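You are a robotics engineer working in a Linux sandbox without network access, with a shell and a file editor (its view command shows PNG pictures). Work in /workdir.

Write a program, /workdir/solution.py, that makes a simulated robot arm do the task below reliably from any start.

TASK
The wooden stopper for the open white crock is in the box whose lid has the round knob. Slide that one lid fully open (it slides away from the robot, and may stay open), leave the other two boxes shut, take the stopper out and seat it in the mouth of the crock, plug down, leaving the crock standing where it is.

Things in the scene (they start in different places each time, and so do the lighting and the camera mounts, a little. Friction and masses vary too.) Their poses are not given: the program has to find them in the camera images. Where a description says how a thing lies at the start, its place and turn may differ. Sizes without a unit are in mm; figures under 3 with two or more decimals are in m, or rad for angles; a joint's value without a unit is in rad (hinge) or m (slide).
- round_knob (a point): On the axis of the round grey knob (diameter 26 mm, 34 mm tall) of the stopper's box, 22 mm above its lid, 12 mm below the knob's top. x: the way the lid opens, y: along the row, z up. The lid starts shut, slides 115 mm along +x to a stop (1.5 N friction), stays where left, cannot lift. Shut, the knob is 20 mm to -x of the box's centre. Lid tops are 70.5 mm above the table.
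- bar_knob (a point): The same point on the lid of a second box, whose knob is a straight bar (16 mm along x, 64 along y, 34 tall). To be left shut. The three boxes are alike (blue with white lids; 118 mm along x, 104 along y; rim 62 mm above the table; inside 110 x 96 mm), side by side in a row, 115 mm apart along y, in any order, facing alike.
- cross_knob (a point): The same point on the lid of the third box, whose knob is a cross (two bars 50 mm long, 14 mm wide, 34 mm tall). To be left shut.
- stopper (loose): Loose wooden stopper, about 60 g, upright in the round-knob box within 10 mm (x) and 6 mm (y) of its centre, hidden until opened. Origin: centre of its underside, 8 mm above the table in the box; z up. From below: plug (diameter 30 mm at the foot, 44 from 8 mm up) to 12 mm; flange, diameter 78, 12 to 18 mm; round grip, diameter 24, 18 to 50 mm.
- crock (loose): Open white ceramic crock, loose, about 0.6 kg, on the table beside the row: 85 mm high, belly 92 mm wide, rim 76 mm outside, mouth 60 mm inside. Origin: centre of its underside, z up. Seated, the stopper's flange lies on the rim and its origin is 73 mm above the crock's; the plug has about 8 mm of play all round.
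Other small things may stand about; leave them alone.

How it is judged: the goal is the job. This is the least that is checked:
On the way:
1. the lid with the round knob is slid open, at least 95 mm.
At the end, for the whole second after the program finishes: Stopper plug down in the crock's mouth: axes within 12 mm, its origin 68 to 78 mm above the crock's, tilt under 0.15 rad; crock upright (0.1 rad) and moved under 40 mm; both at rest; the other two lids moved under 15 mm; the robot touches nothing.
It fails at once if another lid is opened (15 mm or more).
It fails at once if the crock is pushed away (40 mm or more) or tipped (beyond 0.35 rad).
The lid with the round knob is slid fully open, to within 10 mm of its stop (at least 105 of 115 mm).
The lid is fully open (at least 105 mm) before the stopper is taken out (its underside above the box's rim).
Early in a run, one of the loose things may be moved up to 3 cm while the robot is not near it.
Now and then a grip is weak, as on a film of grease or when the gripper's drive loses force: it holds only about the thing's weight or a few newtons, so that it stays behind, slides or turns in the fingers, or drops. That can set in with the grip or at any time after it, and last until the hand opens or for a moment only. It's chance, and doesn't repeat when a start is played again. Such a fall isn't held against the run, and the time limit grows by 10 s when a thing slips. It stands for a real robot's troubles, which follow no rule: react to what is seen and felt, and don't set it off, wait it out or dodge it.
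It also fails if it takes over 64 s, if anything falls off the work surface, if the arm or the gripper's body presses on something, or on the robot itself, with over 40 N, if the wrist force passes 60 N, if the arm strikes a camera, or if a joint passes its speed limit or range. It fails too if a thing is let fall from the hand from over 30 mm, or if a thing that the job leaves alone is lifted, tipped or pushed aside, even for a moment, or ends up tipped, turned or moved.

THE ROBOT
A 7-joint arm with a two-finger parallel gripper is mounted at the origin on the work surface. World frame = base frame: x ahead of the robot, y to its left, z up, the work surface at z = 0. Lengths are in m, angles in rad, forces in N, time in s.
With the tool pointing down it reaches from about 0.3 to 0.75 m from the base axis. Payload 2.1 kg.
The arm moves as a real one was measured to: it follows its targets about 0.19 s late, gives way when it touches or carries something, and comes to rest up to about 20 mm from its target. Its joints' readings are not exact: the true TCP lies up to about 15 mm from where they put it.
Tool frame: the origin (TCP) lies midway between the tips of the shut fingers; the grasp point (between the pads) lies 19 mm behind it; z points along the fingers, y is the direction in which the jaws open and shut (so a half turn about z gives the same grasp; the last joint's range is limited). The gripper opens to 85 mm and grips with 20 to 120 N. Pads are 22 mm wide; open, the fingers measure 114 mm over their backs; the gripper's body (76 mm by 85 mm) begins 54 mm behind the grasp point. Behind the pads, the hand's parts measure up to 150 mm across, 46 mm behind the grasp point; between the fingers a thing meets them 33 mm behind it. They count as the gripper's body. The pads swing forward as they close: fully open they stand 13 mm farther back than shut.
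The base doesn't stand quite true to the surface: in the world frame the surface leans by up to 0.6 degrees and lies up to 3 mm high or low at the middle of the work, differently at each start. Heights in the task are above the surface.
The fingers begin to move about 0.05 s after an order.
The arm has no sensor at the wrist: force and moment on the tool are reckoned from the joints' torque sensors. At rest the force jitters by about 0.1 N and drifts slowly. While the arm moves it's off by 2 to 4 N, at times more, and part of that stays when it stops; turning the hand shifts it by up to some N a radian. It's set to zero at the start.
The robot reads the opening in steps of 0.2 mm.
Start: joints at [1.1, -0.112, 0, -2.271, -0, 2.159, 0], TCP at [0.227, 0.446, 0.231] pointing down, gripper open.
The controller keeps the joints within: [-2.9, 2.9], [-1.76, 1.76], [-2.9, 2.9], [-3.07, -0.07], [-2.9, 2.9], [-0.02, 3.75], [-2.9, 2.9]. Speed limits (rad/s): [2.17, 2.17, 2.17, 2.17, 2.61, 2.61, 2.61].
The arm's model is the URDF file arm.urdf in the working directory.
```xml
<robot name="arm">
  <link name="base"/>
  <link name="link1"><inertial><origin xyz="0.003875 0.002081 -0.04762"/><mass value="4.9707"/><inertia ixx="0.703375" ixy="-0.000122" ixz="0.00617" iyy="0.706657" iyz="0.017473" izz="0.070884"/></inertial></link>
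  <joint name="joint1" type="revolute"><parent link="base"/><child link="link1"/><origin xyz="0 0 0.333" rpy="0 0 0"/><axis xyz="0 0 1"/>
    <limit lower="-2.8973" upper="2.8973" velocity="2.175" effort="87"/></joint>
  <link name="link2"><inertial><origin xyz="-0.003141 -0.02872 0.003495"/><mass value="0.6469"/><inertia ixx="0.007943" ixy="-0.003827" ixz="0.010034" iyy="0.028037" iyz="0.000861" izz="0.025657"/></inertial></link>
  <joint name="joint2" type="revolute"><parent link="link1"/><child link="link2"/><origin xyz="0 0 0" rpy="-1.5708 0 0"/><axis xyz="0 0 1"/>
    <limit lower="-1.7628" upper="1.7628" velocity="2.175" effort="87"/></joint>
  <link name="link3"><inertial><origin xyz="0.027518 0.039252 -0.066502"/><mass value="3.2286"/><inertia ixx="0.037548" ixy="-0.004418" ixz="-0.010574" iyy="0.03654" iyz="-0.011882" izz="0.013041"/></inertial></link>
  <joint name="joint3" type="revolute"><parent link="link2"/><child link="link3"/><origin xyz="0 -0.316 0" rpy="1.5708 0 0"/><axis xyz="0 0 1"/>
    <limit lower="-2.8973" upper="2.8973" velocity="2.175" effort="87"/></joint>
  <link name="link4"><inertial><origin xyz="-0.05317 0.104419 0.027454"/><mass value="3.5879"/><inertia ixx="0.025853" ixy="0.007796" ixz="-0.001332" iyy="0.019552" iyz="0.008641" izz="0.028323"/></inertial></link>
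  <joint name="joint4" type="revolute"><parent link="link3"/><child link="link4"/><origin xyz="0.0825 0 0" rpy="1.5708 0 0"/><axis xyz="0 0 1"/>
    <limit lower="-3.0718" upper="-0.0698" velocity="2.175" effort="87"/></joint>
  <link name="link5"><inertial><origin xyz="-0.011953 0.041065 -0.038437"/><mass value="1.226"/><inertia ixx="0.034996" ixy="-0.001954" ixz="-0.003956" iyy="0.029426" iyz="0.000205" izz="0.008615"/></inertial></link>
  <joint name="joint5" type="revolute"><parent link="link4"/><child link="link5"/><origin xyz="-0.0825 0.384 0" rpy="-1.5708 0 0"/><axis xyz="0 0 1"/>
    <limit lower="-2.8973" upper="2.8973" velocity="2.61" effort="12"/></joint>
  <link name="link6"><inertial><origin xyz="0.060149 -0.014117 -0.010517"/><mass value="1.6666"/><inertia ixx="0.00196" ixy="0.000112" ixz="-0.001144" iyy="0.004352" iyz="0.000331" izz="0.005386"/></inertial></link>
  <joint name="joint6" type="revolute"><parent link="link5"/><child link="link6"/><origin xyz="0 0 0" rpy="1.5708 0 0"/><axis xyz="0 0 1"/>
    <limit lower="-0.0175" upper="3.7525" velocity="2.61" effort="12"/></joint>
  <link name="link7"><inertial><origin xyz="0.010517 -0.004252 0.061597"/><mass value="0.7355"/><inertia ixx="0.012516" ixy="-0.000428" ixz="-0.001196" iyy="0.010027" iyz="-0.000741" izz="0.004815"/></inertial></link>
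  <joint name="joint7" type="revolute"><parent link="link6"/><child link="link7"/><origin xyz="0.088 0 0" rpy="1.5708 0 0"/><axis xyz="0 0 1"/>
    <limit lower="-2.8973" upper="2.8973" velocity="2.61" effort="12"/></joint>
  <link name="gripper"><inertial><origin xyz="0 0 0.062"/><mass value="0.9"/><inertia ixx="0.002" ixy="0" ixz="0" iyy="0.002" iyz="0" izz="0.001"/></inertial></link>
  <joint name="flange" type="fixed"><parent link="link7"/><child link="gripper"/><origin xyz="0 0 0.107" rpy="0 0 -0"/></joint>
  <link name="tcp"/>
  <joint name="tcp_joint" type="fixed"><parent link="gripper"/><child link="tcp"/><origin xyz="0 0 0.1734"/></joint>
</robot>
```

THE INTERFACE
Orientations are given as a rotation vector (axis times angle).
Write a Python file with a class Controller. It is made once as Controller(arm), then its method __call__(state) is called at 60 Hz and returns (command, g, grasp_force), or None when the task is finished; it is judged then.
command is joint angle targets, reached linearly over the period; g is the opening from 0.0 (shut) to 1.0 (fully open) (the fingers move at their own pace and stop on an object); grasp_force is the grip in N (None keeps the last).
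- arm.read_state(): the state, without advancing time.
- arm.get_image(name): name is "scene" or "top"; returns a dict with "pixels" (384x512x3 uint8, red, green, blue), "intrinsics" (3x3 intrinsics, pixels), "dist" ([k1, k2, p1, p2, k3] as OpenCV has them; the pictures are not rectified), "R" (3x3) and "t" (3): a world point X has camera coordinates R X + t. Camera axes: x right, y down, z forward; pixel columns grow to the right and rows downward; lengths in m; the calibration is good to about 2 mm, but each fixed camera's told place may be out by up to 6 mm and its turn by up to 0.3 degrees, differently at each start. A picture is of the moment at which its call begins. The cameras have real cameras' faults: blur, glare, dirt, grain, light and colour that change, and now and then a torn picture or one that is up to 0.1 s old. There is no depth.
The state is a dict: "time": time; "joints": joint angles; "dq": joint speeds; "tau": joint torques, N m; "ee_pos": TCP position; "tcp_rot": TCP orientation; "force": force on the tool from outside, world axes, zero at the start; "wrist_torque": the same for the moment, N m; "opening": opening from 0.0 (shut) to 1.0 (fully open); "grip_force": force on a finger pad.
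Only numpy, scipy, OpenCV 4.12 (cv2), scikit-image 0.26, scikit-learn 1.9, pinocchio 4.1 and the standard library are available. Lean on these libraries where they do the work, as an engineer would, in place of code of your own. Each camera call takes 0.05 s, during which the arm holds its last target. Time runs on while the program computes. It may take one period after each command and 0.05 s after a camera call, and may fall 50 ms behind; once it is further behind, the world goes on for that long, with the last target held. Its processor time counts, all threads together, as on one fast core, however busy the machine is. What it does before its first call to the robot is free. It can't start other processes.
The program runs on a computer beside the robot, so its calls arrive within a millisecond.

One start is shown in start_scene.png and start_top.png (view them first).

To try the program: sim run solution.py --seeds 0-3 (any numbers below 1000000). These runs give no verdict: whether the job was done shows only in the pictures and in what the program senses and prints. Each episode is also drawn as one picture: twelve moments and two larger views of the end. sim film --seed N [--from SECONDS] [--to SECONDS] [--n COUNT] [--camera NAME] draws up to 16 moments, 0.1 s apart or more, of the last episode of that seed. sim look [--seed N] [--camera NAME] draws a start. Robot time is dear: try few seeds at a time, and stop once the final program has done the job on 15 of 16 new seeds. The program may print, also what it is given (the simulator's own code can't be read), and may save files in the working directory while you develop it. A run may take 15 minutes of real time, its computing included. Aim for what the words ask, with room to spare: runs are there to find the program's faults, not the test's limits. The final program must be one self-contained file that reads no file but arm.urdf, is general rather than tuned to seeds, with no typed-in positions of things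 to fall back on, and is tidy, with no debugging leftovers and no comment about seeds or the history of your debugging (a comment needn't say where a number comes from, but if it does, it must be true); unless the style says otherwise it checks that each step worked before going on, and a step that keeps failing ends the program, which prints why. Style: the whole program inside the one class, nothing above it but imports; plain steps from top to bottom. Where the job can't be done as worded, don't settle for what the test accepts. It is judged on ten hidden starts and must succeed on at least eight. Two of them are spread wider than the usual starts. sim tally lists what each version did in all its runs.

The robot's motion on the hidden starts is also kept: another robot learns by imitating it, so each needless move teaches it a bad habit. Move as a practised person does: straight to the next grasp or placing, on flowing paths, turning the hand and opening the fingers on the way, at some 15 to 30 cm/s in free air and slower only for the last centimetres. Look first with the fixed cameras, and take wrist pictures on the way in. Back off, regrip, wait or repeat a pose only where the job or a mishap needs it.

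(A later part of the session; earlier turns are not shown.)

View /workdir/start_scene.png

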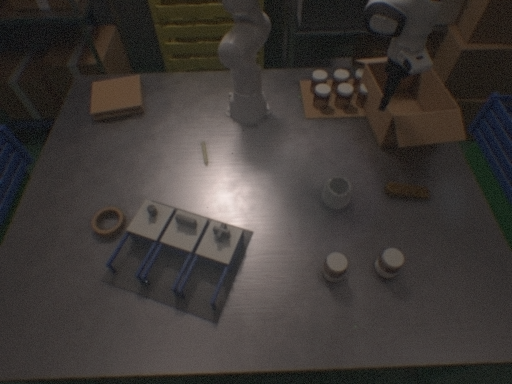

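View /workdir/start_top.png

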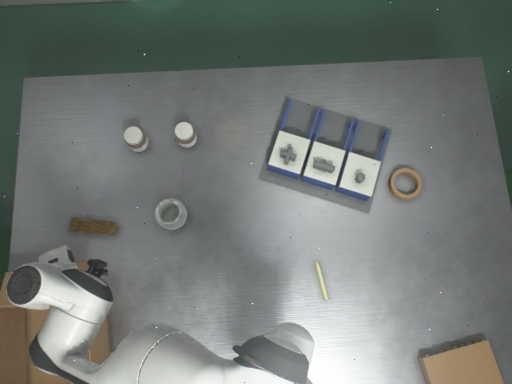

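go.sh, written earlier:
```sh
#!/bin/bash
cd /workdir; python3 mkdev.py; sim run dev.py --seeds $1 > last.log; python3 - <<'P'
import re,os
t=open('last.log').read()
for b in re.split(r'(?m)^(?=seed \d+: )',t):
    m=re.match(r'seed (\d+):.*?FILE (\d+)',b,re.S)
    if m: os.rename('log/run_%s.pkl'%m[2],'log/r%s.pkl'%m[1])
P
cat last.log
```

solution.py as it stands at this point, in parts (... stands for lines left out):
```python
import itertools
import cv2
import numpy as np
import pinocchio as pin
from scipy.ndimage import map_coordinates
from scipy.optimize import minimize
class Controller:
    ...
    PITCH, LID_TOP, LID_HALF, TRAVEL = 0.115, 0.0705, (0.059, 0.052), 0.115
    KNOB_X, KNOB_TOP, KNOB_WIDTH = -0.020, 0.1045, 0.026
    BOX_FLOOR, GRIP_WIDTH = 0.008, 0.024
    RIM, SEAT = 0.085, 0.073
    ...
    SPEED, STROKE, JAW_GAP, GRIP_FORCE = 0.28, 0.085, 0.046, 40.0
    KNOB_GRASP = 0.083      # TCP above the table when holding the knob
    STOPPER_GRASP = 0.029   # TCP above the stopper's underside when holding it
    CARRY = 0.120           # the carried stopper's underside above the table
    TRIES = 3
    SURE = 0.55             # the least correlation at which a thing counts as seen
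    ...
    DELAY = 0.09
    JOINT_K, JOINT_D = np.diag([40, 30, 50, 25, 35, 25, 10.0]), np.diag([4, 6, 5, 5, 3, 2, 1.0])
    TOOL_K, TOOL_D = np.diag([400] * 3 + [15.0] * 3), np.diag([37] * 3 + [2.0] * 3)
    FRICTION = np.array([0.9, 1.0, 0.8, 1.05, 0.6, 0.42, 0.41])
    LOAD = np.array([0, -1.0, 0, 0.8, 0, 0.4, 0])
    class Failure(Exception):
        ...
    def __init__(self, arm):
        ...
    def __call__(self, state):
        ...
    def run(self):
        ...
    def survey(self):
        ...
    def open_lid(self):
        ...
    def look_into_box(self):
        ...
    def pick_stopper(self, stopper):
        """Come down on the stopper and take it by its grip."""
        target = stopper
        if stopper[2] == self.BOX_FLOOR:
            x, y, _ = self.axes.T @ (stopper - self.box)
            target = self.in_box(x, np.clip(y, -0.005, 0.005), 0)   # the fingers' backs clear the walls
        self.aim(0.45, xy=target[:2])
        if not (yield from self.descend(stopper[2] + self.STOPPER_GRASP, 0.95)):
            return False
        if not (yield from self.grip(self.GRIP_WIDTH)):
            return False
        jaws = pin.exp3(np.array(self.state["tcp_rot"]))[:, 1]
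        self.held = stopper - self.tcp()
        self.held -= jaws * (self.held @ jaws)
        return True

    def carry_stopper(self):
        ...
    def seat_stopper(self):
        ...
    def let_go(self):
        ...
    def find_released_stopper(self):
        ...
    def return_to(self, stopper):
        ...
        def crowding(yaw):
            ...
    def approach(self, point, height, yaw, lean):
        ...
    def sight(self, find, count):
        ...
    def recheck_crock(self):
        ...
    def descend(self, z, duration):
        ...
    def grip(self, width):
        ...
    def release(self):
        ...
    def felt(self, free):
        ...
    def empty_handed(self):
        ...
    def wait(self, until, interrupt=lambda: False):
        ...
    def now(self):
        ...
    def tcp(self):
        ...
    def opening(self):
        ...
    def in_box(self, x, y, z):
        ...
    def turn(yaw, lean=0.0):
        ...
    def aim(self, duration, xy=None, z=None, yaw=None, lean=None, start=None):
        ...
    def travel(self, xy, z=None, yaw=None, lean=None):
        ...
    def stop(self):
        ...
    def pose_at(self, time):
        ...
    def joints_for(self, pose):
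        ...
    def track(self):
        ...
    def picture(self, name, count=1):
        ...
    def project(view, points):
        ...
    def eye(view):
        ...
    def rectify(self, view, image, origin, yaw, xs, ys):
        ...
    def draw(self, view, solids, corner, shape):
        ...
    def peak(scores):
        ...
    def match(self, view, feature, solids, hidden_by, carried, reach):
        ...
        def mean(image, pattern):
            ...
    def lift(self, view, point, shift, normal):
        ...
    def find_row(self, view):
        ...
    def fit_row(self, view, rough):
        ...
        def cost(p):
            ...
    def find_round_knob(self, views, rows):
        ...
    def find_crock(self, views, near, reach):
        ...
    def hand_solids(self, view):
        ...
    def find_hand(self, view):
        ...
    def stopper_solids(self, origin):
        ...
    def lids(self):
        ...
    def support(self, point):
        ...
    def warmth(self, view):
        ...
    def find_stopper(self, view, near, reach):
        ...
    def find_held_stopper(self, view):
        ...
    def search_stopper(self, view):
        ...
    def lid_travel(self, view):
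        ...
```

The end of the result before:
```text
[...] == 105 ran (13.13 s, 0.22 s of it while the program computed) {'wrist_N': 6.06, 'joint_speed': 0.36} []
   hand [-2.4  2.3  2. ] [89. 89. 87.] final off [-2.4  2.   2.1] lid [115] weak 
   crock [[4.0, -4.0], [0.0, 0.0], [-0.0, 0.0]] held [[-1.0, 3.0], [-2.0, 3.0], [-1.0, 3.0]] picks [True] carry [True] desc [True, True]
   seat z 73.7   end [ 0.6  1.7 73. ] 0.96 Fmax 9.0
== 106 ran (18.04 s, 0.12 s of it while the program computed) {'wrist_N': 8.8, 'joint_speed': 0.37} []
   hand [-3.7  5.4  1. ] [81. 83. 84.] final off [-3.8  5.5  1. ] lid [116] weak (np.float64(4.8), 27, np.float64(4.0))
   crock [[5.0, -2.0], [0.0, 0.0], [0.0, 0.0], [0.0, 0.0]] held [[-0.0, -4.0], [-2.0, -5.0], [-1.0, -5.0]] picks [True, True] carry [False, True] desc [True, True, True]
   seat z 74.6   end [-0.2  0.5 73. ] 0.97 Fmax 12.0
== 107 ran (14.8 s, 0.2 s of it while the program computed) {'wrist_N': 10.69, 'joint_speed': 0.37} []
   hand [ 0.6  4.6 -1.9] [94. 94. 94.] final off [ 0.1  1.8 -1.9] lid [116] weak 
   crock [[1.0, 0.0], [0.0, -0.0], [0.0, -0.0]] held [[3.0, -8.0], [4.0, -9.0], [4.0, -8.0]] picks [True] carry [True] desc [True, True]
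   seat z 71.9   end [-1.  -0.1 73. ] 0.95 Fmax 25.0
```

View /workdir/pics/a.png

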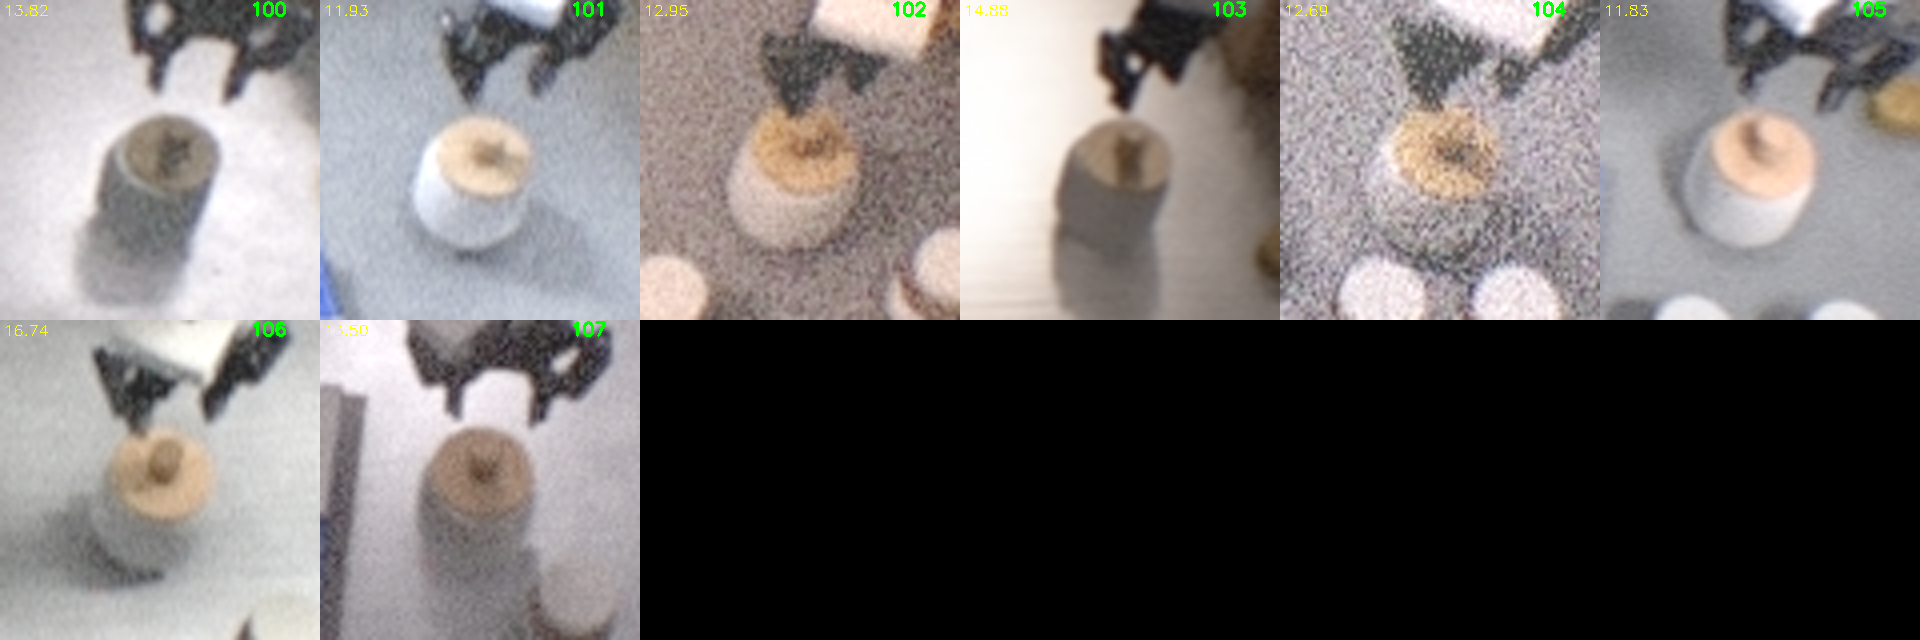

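```bash
cd /workdir; python3 - <<'E'
s=open('solution.py').read()
s=s.replace('''            return False
        arrival = self.travel((self.crock - self.held)[:2])
''','''            return False
        self.held[1] -= self.offset[1]   # the sideways offset does not carry over across the table
        arrival = self.travel((self.crock - self.held)[:2])
''')
open('solution.py','w').write(s)
E
cat > inj.py <<'E'

_C=Controller
class Controller(_C):
    mode=None; t_open=None; n=0
    def carry_stopper(s):
        s.n+=1; s.tc=s.now(); s.p0=s.tcp().copy()
        return (yield from _C.carry_stopper(s))
    def seat_stopper(s):
        s.inseat=True
        return (yield from _C.seat_stopper(s))
    def sight(s,f,n):
        r=yield from _C.sight(s,f,n)
        if MODE=='aim' and getattr(s,'inseat',0) and not getattr(s,'did',0): s.did=1; r=r+[0.008,0.021,0]
        return r
    def __call__(s,st):
        r=_C.__call__(s,st)
        if r is None: return r
        t=s.now()
        if MODE=='aim' and hasattr(s,'crock') and not hasattr(s,'d2'): s.d2=1; s.crock=s.crock+[.02,-.02,0]
        if MODE=='aim' and s.t_open is None and s.touching and s.n==0 and (s.tcp()-s.box)@s.axes[:,0]>.02: s.t_open=t
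        if MODE=='drop' and s.n==1 and s.t_open is None:
            frac=(abs(s.yaw)*1000)%1
            if np.linalg.norm((s.tcp()-s.p0)[:2])>frac*np.linalg.norm((s.crock-s.p0)[:2]): s.t_open=t; print('DROP',t,frac)
        if s.t_open is not None and t<s.t_open+(.3 if MODE=='aim' else .07): return r[0],.45,r[2]
        return r
E
cat > goi.sh <<'E'
#!/bin/bash
cd /workdir; sed "s/python3 mkdev.py;/python3 mkdev.py; (cat dev.py; echo \"MODE='$1'\"; cat inj.py) > fault.py;/; s/sim run dev.py/sim run fault.py/" go.sh > /tmp/g.sh; bash /tmp/g.sh $2
E
chmod +x goi.sh; ./goi.sh aim 101,105; ./goi.sh drop 100-103 | grep -v "find_hand\|find_crock"
```

```text
seed 101: ran (19.62 s, 0.17 s of it while the program computed)
  peaks (forces smoothed over 0.04 s; joint_speed as a share of its limit): {'wrist_N': 11.81, 'joint_speed': 0.37}
  printed:
    0.30 find_round_knob 2 0.813
    0.30 find_crock [420.0, 284.2, 0.0]
    0.30 find_crock [419.2, 285.2, 0.0]
    0.49 survey None tcp [226.7, 445.5, 230.2] F [-0.2  0.1  0.1] gap 85.0
    2.67 find_hand [-0.9, 0.3, 0.7] 0.914
    2.77 find_hand [-0.7, 0.3, 0.5] 0.914
    2.88 find_hand [-0.9, 0.3, 0.7] 0.908
    3.62 descend True tcp [502.4, 98.4, 84.3] F [0.6 0.1 0.7] gap 46.1
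    3.89 grip True tcp [502.8, 96.6, 83.0] F [ 1.  -0.3 -0.9] gap 24.6
    5.22 lid_travel 0.056
    6.46 find_hand [3.4, -5.1, -3.1] 0.708
    6.56 find_hand [6.7, -5.6, -5.3] 0.707
    6.66 find_hand [6.8, -7.3, -5.6] 0.709
    7.41 descend True tcp [556.6, 109.4, 84.7] F [2.2 0.9 0.9] gap 46.1
    7.71 grip True tcp [559.3, 100.5, 85.7] F [ 3.7 -7.6  2.2] gap 23.9
    8.99 lid_travel 0.115
    8.99 open_lid None tcp [612.8, 119.4, 91.0] F [ 2.6  1.8 -1.1] gap 44.5
    9.79 look_into_box [515.8, 103.5, 8.0] tcp [531.0, 105.0, 105.9] F [1.2 0.3 1. ] gap 46.1
    10.69 descend True tcp [516.2, 103.7, 38.2] F [ 2.2  0.4 -1.1] gap 46.1
    11.01 grip True tcp [515.8, 103.7, 36.3] F [ 2.5  0.4 -0.3] gap 18.6
    11.01 pick_stopper True tcp [515.8, 103.7, 36.3] F [ 2.5  0.4 -0.3] gap 18.6
    11.06 find_crock [419.8, 284.4, 0.0]
    12.38 find_crock [419.8, 284.4, 0.0]
    12.93 carry_stopper True tcp [419.3, 283.9, 148.9] F [ 0.5  0.7 -1.3] gap 18.6
    12.97 find_held_stopper [1.9, -4.9, -28.3] 0.939
    13.07 find_held_stopper [1.5, -4.9, -28.3] 0.942
    13.18 find_held_stopper [1.5, -4.9, -28.3] 0.936
    15.12 find_crock [419.2, 282.4, 0.0]
    15.97 find_held_stopper [6.5, -6.6, -23.4] 0.931
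    16.07 find_held_stopper [6.5, -6.6, -23.4] 0.930
    16.18 find_held_stopper [6.5, -6.3, -23.4] 0.929
    17.41 seat_stopper None tcp [414.6, 291.8, 99.5] F [0.6 0.6 2.8] gap 18.6
    18.16 search_stopper [418.2, 287.2, 73.0] 0.949
    18.32 search_stopper [418.0, 287.3, 73.0] 0.950
    18.32 find_released_stopper [418.0, 287.3, 73.0] tcp [415.2, 292.3, 159.1] F [ 1.8  2.1 -0.3] gap 46.1
    FILE 1799222227032375890
seed 105: ran (19.52 s, 0.11 s of it while the program computed)
  peaks (forces smoothed over 0.04 s; joint_speed as a share of its limit): {'wrist_N': 20.75, 'joint_speed': 0.35}
  printed:
    0.30 find_round_knob 2 0.736
    0.30 find_crock [502.4, 339.8, 0.0]
    0.30 find_crock [506.8, 336.2, 0.0]
    0.42 survey None tcp [226.7, 445.5, 230.2] F [ 0.1 -0.2  0.2] gap 85.0
    2.51 find_hand [-2.2, 2.5, 2.1] 0.895
    2.61 find_hand [-2.1, 2.5, 1.9] 0.886
    2.71 find_hand [-2.1, 2.3, 1.9] 0.871
    3.48 descend True tcp [522.8, 154.5, 83.7] F [ 1.2 -2.2 -0.2] gap 46.1
    3.76 grip True tcp [522.8, 154.5, 82.8] F [ 1.6 -1.   1.6] gap 24.8
    5.09 lid_travel 0.056
    6.33 find_hand [0.9, -0.8, -0.4] 0.643
    6.42 find_hand [3.6, -2.8, -2.4] 0.717
    6.53 find_hand [4.5, -3.1, -3.0] 0.722
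    7.28 descend True tcp [576.5, 140.2, 84.6] F [ 2.2 -3.2  0.5] gap 46.1
    7.58 grip True tcp [577.2, 136.4, 84.1] F [ 2.2 -4.2  2.5] gap 23.9
    8.86 lid_travel 0.115
    8.86 open_lid None tcp [629.9, 125.8, 86.0] F [ 4.2 -1.2  0.7] gap 44.5
    9.66 look_into_box [540.9, 152.9, 8.0] tcp [551.2, 149.2, 105.6] F [ 2.  -2.6  0.6] gap 46.1
    10.56 descend True tcp [541.0, 153.1, 38.1] F [ 2.1 -3.   0.8] gap 46.1
    10.88 grip True tcp [540.6, 153.0, 35.9] F [ 2.5 -2.6  0. ] gap 19.7
    10.88 pick_stopper True tcp [540.6, 153.0, 35.9] F [ 2.5 -2.6  0. ] gap 19.7
    10.93 find_crock [502.4, 339.8, 0.0]
    12.18 find_crock [502.2, 339.8, 0.0]
    12.72 carry_stopper True tcp [502.3, 337.3, 146.6] F [ 2.1 -1.9 -0.5] gap 19.7
    12.78 find_held_stopper [-2.2, 2.6, -27.9] 0.966
    12.88 find_held_stopper [-2.9, 2.4, -27.9] 0.969
    12.97 find_held_stopper [-2.2, 2.6, -27.9] 0.967
    14.91 find_crock [502.8, 338.4, 0.0]
    15.78 find_held_stopper [2.4, 0.7, -26.2] 0.944
    15.88 find_held_stopper [2.4, 1.0, -26.2] 0.944
    15.97 find_held_stopper [2.5, 1.0, -26.2] 0.944
    17.32 seat_stopper None tcp [501.8, 339.8, 102.1] F [ 1.6 -3.7 -2.7] gap 19.7
    18.07 search_stopper [499.5, 342.1, 73.0] 0.963
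    18.23 search_stopper [499.3, 341.9, 73.0] 0.966
    18.23 find_released_stopper [499.3, 341.9, 73.0] tcp [502.2, 340.1, 157.7] F [ 1.4 -3.8 -1.1] gap 46.1
    FILE 1799222226438187361
seed 101 drawn, picture: /workdir/pics/film_46_101.png
seed 105 drawn, picture: /workdir/pics/film_46_105.png
2 run
seed 100: ran (19.69 s, 0.12 s of it while the program computed)
  peaks (forces smoothed over 0.04 s; joint_speed as a share of its limit): {'wrist_N': 20.24, 'joint_speed': 0.42}
  printed:
    0.30 find_round_knob 1 0.599
    0.44 survey None tcp [226.7, 445.5, 230.2] F [-0.2  0.1  0. ] gap 85.0
    4.42 descend True tcp [516.2, -168.7, 84.4] F [-2.3  1.7  1.2] gap 46.1
    4.71 grip True tcp [517.1, -165.0, 83.1] F [-1.1  3.5  2.5] gap 24.8
    6.29 lid_travel 0.116
    6.29 open_lid None tcp [622.7, -198.4, 83.8] F [-2.2  0.9  0.7] gap 45.0
    7.09 look_into_box [530.2, -173.6, 8.0] tcp [543.9, -175.3, 105.1] F [-1.7  0.9  1.1] gap 46.1
    8.01 descend True tcp [530.9, -173.1, 37.6] F [-2.6  1.6  0.5] gap 46.1
    8.32 grip True tcp [530.6, -173.3, 36.6] F [-1.5  2.  -0.3] gap 22.0
    8.32 pick_stopper True tcp [530.6, -173.3, 36.6] F [-1.5  2.  -0.3] gap 22.0
    DROP 9.425 0.05129297328124949
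    9.71 carry_stopper False tcp [514.1, -80.3, 150.0] F [-1.6  1.5  1.5] gap 13.8
    10.46 search_stopper [539.8, -175.5, 8.0] 0.698
    10.61 search_stopper [539.3, -175.7, 8.0] 0.685
    10.61 find_released_stopper [539.3, -175.7, 8.0] tcp [503.9, -34.3, 157.1] F [-2.3  2.1  1.4] gap 46.1
    11.54 return_to None tcp [533.7, -153.3, 157.9] F [-2.3  2.5  0.3] gap 46.1
    12.26 descend False tcp [538.6, -175.9, 50.9] F [-5.5  5.2 19.7] gap 46.1
    12.26 pick_stopper False tcp [538.6, -175.9, 50.9] F [-5.5  5.2 19.7] gap 46.1
    13.01 search_stopper [542.8, -177.8, 8.0] 0.701
    13.16 search_stopper [543.3, -179.4, 8.0] 0.695
    13.16 find_released_stopper [543.3, -179.4, 8.0] tcp [539.7, -175.9, 104.0] F [-2.7  1.   1.4] gap 46.1
    13.59 return_to None tcp [539.5, -176.7, 102.4] F [-3.6  2.5  0.2] gap 46.1
    14.29 descend False tcp [543.5, -179.2, 53.5] F [-5.2  1.6  7.9] gap 46.1
    14.29 pick_stopper False tcp [543.5, -179.2, 53.5] F [-5.2  1.6  7.9] gap 46.1
    15.04 search_stopper [538.2, -179.2, 8.0] 0.729
    15.19 search_stopper [540.7, -179.2, 8.0] 0.721
    15.19 find_released_stopper [540.7, -179.2, 8.0] tcp [544.6, -179.9, 104.3] F [-2.   1.5 -1.1] gap 46.1
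    15.61 return_to None tcp [542.5, -179.2, 102.0] F [-2.2  0.8  2.1] gap 46.1
    16.34 descend True tcp [539.7, -178.9, 48.7] F [-8.6  5.8 31.6] gap 46.1
    16.59 grip True tcp [538.3, -177.6, 56.8] F [-6.4  5.1  8.4] gap 29.8
    16.59 pick_stopper True tcp [538.3, -177.6, 56.8] F [-6.4  5.1  8.4] gap 29.8
    16.99 carry_stopper False tcp [535.4, -177.4, 70.6] F [-2.8  2.  -1.7] gap 14.7
    17.74 search_stopper [521.8, -194.3, 8.0] 0.863
    17.91 search_stopper [521.5, -194.7, 8.0] 0.866
    17.91 find_released_stopper [521.5, -194.7, 8.0] tcp [534.0, -176.0, 101.6] F [-1.9  0.3  0.9] gap 46.1
    18.39 return_to None tcp [527.8, -183.0, 100.6] F [-2.   2.1  1.8] gap 46.1
    Stopped: the stopper keeps ending up outside the crock's mouth
    FILE 1799222301790336589
seed 101: ran (11.79 s, 0.12 s of it while the program computed)
  peaks (forces smoothed over 0.04 s; joint_speed as a share of its limit): {'wrist_N': 10.42, 'joint_speed': 0.38}
  printed:
    0.30 find_round_knob 2 0.813
    0.44 survey None tcp [226.7, 445.5, 230.2] F [-0.2  0.1  0. ] gap 85.0
    3.58 descend True tcp [502.4, 98.4, 84.3] F [2.  0.5 0.4] gap 46.1
    3.84 grip True tcp [502.8, 96.6, 83.0] F [1.6 0.5 0.5] gap 24.6
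    5.42 lid_travel 0.115
    5.42 open_lid None tcp [612.0, 118.4, 86.9] F [ 2.3  0.9 -0.3] gap 45.0
    6.22 look_into_box [515.7, 103.8, 8.0] tcp [531.3, 104.7, 105.3] F [1.7 0.7 0.6] gap 46.1
    7.12 descend True tcp [516.5, 103.5, 38.1] F [ 2.   1.6 -0.1] gap 46.1
    7.44 grip True tcp [516.2, 103.5, 36.4] F [ 0.7  0.6 -0.8] gap 22.0
    7.44 pick_stopper True tcp [516.2, 103.5, 36.4] F [ 0.7  0.6 -0.8] gap 22.0
    DROP 9.075 0.762683252357931
    9.34 carry_stopper True tcp [420.6, 282.2, 149.5] F [ 0.9  1.6 -0.9] gap 16.1
    9.39 find_held_stopper [28.1, -11.9, -28.4] 0.861
    9.49 find_held_stopper [36.6, -17.6, -28.4] 0.948
    9.59 find_held_stopper [34.0, -17.3, -28.4] 0.950
    9.59 seat_stopper None tcp [420.4, 285.5, 143.7] F [1.6 0.4 1.2] gap 0.0
    10.34 search_stopper [422.4, 280.4, 73.0] 0.955
    10.49 search_stopper [422.5, 280.4, 73.0] 0.954
    10.49 find_released_stopper [422.5, 280.4, 73.0] tcp [421.3, 286.9, 158.4] F [ 1.4 -0.2 -0.7] gap 46.1
    FILE 1799222278682075831
seed 102: ran (19.27 s, 0.12 s of it while the program computed)
  peaks (forces smoothed over 0.04 s; joint_speed as a share of its limit): {'wrist_N': 9.69, 'joint_speed': 0.36}
  printed:
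    0.30 find_round_knob 1 0.690
    0.43 survey None tcp [226.7, 445.5, 230.2] F [ 0.1  0.3 -0. ] gap 85.0
    4.05 descend True tcp [408.2, -104.6, 83.9] F [0.  0.7 0.7] gap 46.1
    4.35 grip True tcp [409.1, -106.2, 82.9] F [ 1.5 -1.9  0.2] gap 24.6
    5.93 lid_travel 0.116
    5.93 open_lid None tcp [514.6, -70.5, 84.4] F [ 0.3  0.3 -1. ] gap 44.8
    6.73 look_into_box [427.7, -96.2, 8.0] tcp [435.7, -96.1, 105.1] F [ 0.4 -0.9  0. ] gap 46.1
    7.63 descend True tcp [428.3, -95.9, 37.6] F [ 0.9  1.1 -0. ] gap 46.1
    7.95 grip True tcp [428.1, -96.1, 36.1] F [ 0.6  0.5 -0.4] gap 22.0
    7.95 pick_stopper True tcp [428.1, -96.1, 36.1] F [ 0.6  0.5 -0.4] gap 22.0
    DROP 10.1 0.7249349594551404
    10.38 carry_stopper False tcp [565.7, 263.4, 149.3] F [ 1.4 -0.  -0.3] gap 13.5
    11.13 search_stopper [542.3, 206.5, 0.0] 0.954
    11.28 search_stopper [542.7, 206.9, 0.0] 0.949
    11.28 find_released_stopper [542.7, 206.9, 0.0] tcp [577.9, 294.9, 157.5] F [1.3 0.6 0.5] gap 46.1
    12.43 return_to None tcp [541.6, 195.9, 145.5] F [0.2 1.1 0.9] gap 46.1
    13.33 descend True tcp [542.3, 206.3, 31.0] F [ 0.2  2.1 -1. ] gap 46.1
    13.65 grip True tcp [542.2, 206.3, 28.7] F [-1.   0.7 -0.8] gap 21.8
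    13.65 pick_stopper True tcp [542.2, 206.3, 28.7] F [-1.   0.7 -0.8] gap 21.8
    15.17 carry_stopper True tcp [579.2, 293.5, 147.0] F [0.4 0.2 0.5] gap 22.7
    15.22 find_held_stopper [-3.1, 8.4, -28.7] 0.919
    15.32 find_held_stopper [-3.5, 8.3, -28.7] 0.920
    15.42 find_held_stopper [-3.6, 7.7, -28.7] 0.923
    17.05 seat_stopper None tcp [586.3, 293.7, 95.1] F [ 0.7 -0.2  2.8] gap 23.0
    17.80 search_stopper [578.9, 302.8, 73.0] 0.930
    17.97 search_stopper [578.0, 302.8, 73.0] 0.946
    17.97 find_released_stopper [578.0, 302.8, 73.0] tcp [587.0, 294.1, 158.5] F [-0.6 -0.   0.2] gap 46.1
    FILE 1799222328049299207
seed 103: ran (20.49 s, 0.28 s of it while the program computed)
  peaks (forces smoothed over 0.04 s; joint_speed as a share of its limit): {'wrist_N': 12.25, 'joint_speed': 0.37}
  printed:
    0.30 find_round_knob 0 0.632
    0.53 survey None tcp [226.7, 445.5, 230.2] F [0.1 0.1 0.1] gap 85.0
    4.95 descend True tcp [605.5, -262.3, 84.0] F [-0.8 -0.6 -1.1] gap 46.1
    5.23 grip True tcp [605.4, -259.9, 83.1] F [-1.8  0.6  0.4] gap 24.8
    6.82 lid_travel 0.115
    6.82 open_lid None tcp [700.8, -203.1, 85.6] F [-0.6 -1.  -1.6] gap 45.0
    7.62 look_into_box [627.6, -247.0, 8.0] tcp [630.2, -248.4, 105.6] F [-0.9 -1.1 -0.1] gap 46.1
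    8.52 descend True tcp [627.5, -246.1, 37.6] F [ 0.2 -1.6 -0.2] gap 46.1
    8.82 grip True tcp [628.0, -246.5, 36.8] F [-0.8  0.3 -1.5] gap 22.0
    8.82 pick_stopper True tcp [628.0, -246.5, 36.8] F [-0.8  0.3 -1.5] gap 22.0
    DROP 10.5167 0.2829238689613476
    10.80 carry_stopper False tcp [516.4, -8.8, 150.3] F [-0.7 -2.  -1.2] gap 13.8
    11.55 search_stopper [537.9, -36.7, 70.5] 0.925
    11.70 search_stopper [537.8, -36.5, 70.5] 0.925
    11.70 find_released_stopper [537.8, -36.5, 70.5] tcp [498.4, 33.9, 157.5] F [-0.5 -1.3 -1.9] gap 46.1
    12.80 return_to None tcp [538.3, -44.0, 154.3] F [-0.3 -0.9 -0. ] gap 46.1
    13.70 descend True tcp [537.7, -37.4, 100.9] F [ 0.1 -1.7  0.1] gap 46.1
    14.02 grip True tcp [538.0, -37.4, 100.1] F [-1.2 -0.7 -0.9] gap 21.8
    14.02 pick_stopper True tcp [538.0, -37.4, 100.1] F [-1.2 -0.7 -0.9] gap 21.8
    16.68 carry_stopper True tcp [358.6, 339.2, 148.0] F [-0.6 -1.3  0.2] gap 21.8
    16.73 find_held_stopper [4.7, -8.9, -29.6] 0.876
    16.83 find_held_stopper [3.5, -9.0, -29.6] 0.868
    16.93 find_held_stopper [3.5, -8.7, -29.6] 0.873
    18.23 seat_stopper None tcp [355.3, 347.8, 102.0] F [-1.1 -1.8 -1.3] gap 21.8
    18.98 search_stopper [361.3, 339.2, 73.0] 0.855
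    19.13 search_stopper [362.1, 339.1, 73.0] 0.873
    19.13 find_released_stopper [362.1, 339.1, 73.0] tcp [356.0, 348.3, 159.2] F [-0.4 -0.2 -0.7] gap 46.1
    FILE 1799222307693298283
seed 100 drawn, picture: /workdir/pics/film_50_100.png
seed 101 drawn, picture: /workdir/pics/film_50_101.png
seed 102 drawn, picture: /workdir/pics/film_50_102.png
seed 103 drawn, picture: /workdir/pics/film_50_103.png
4 run
```

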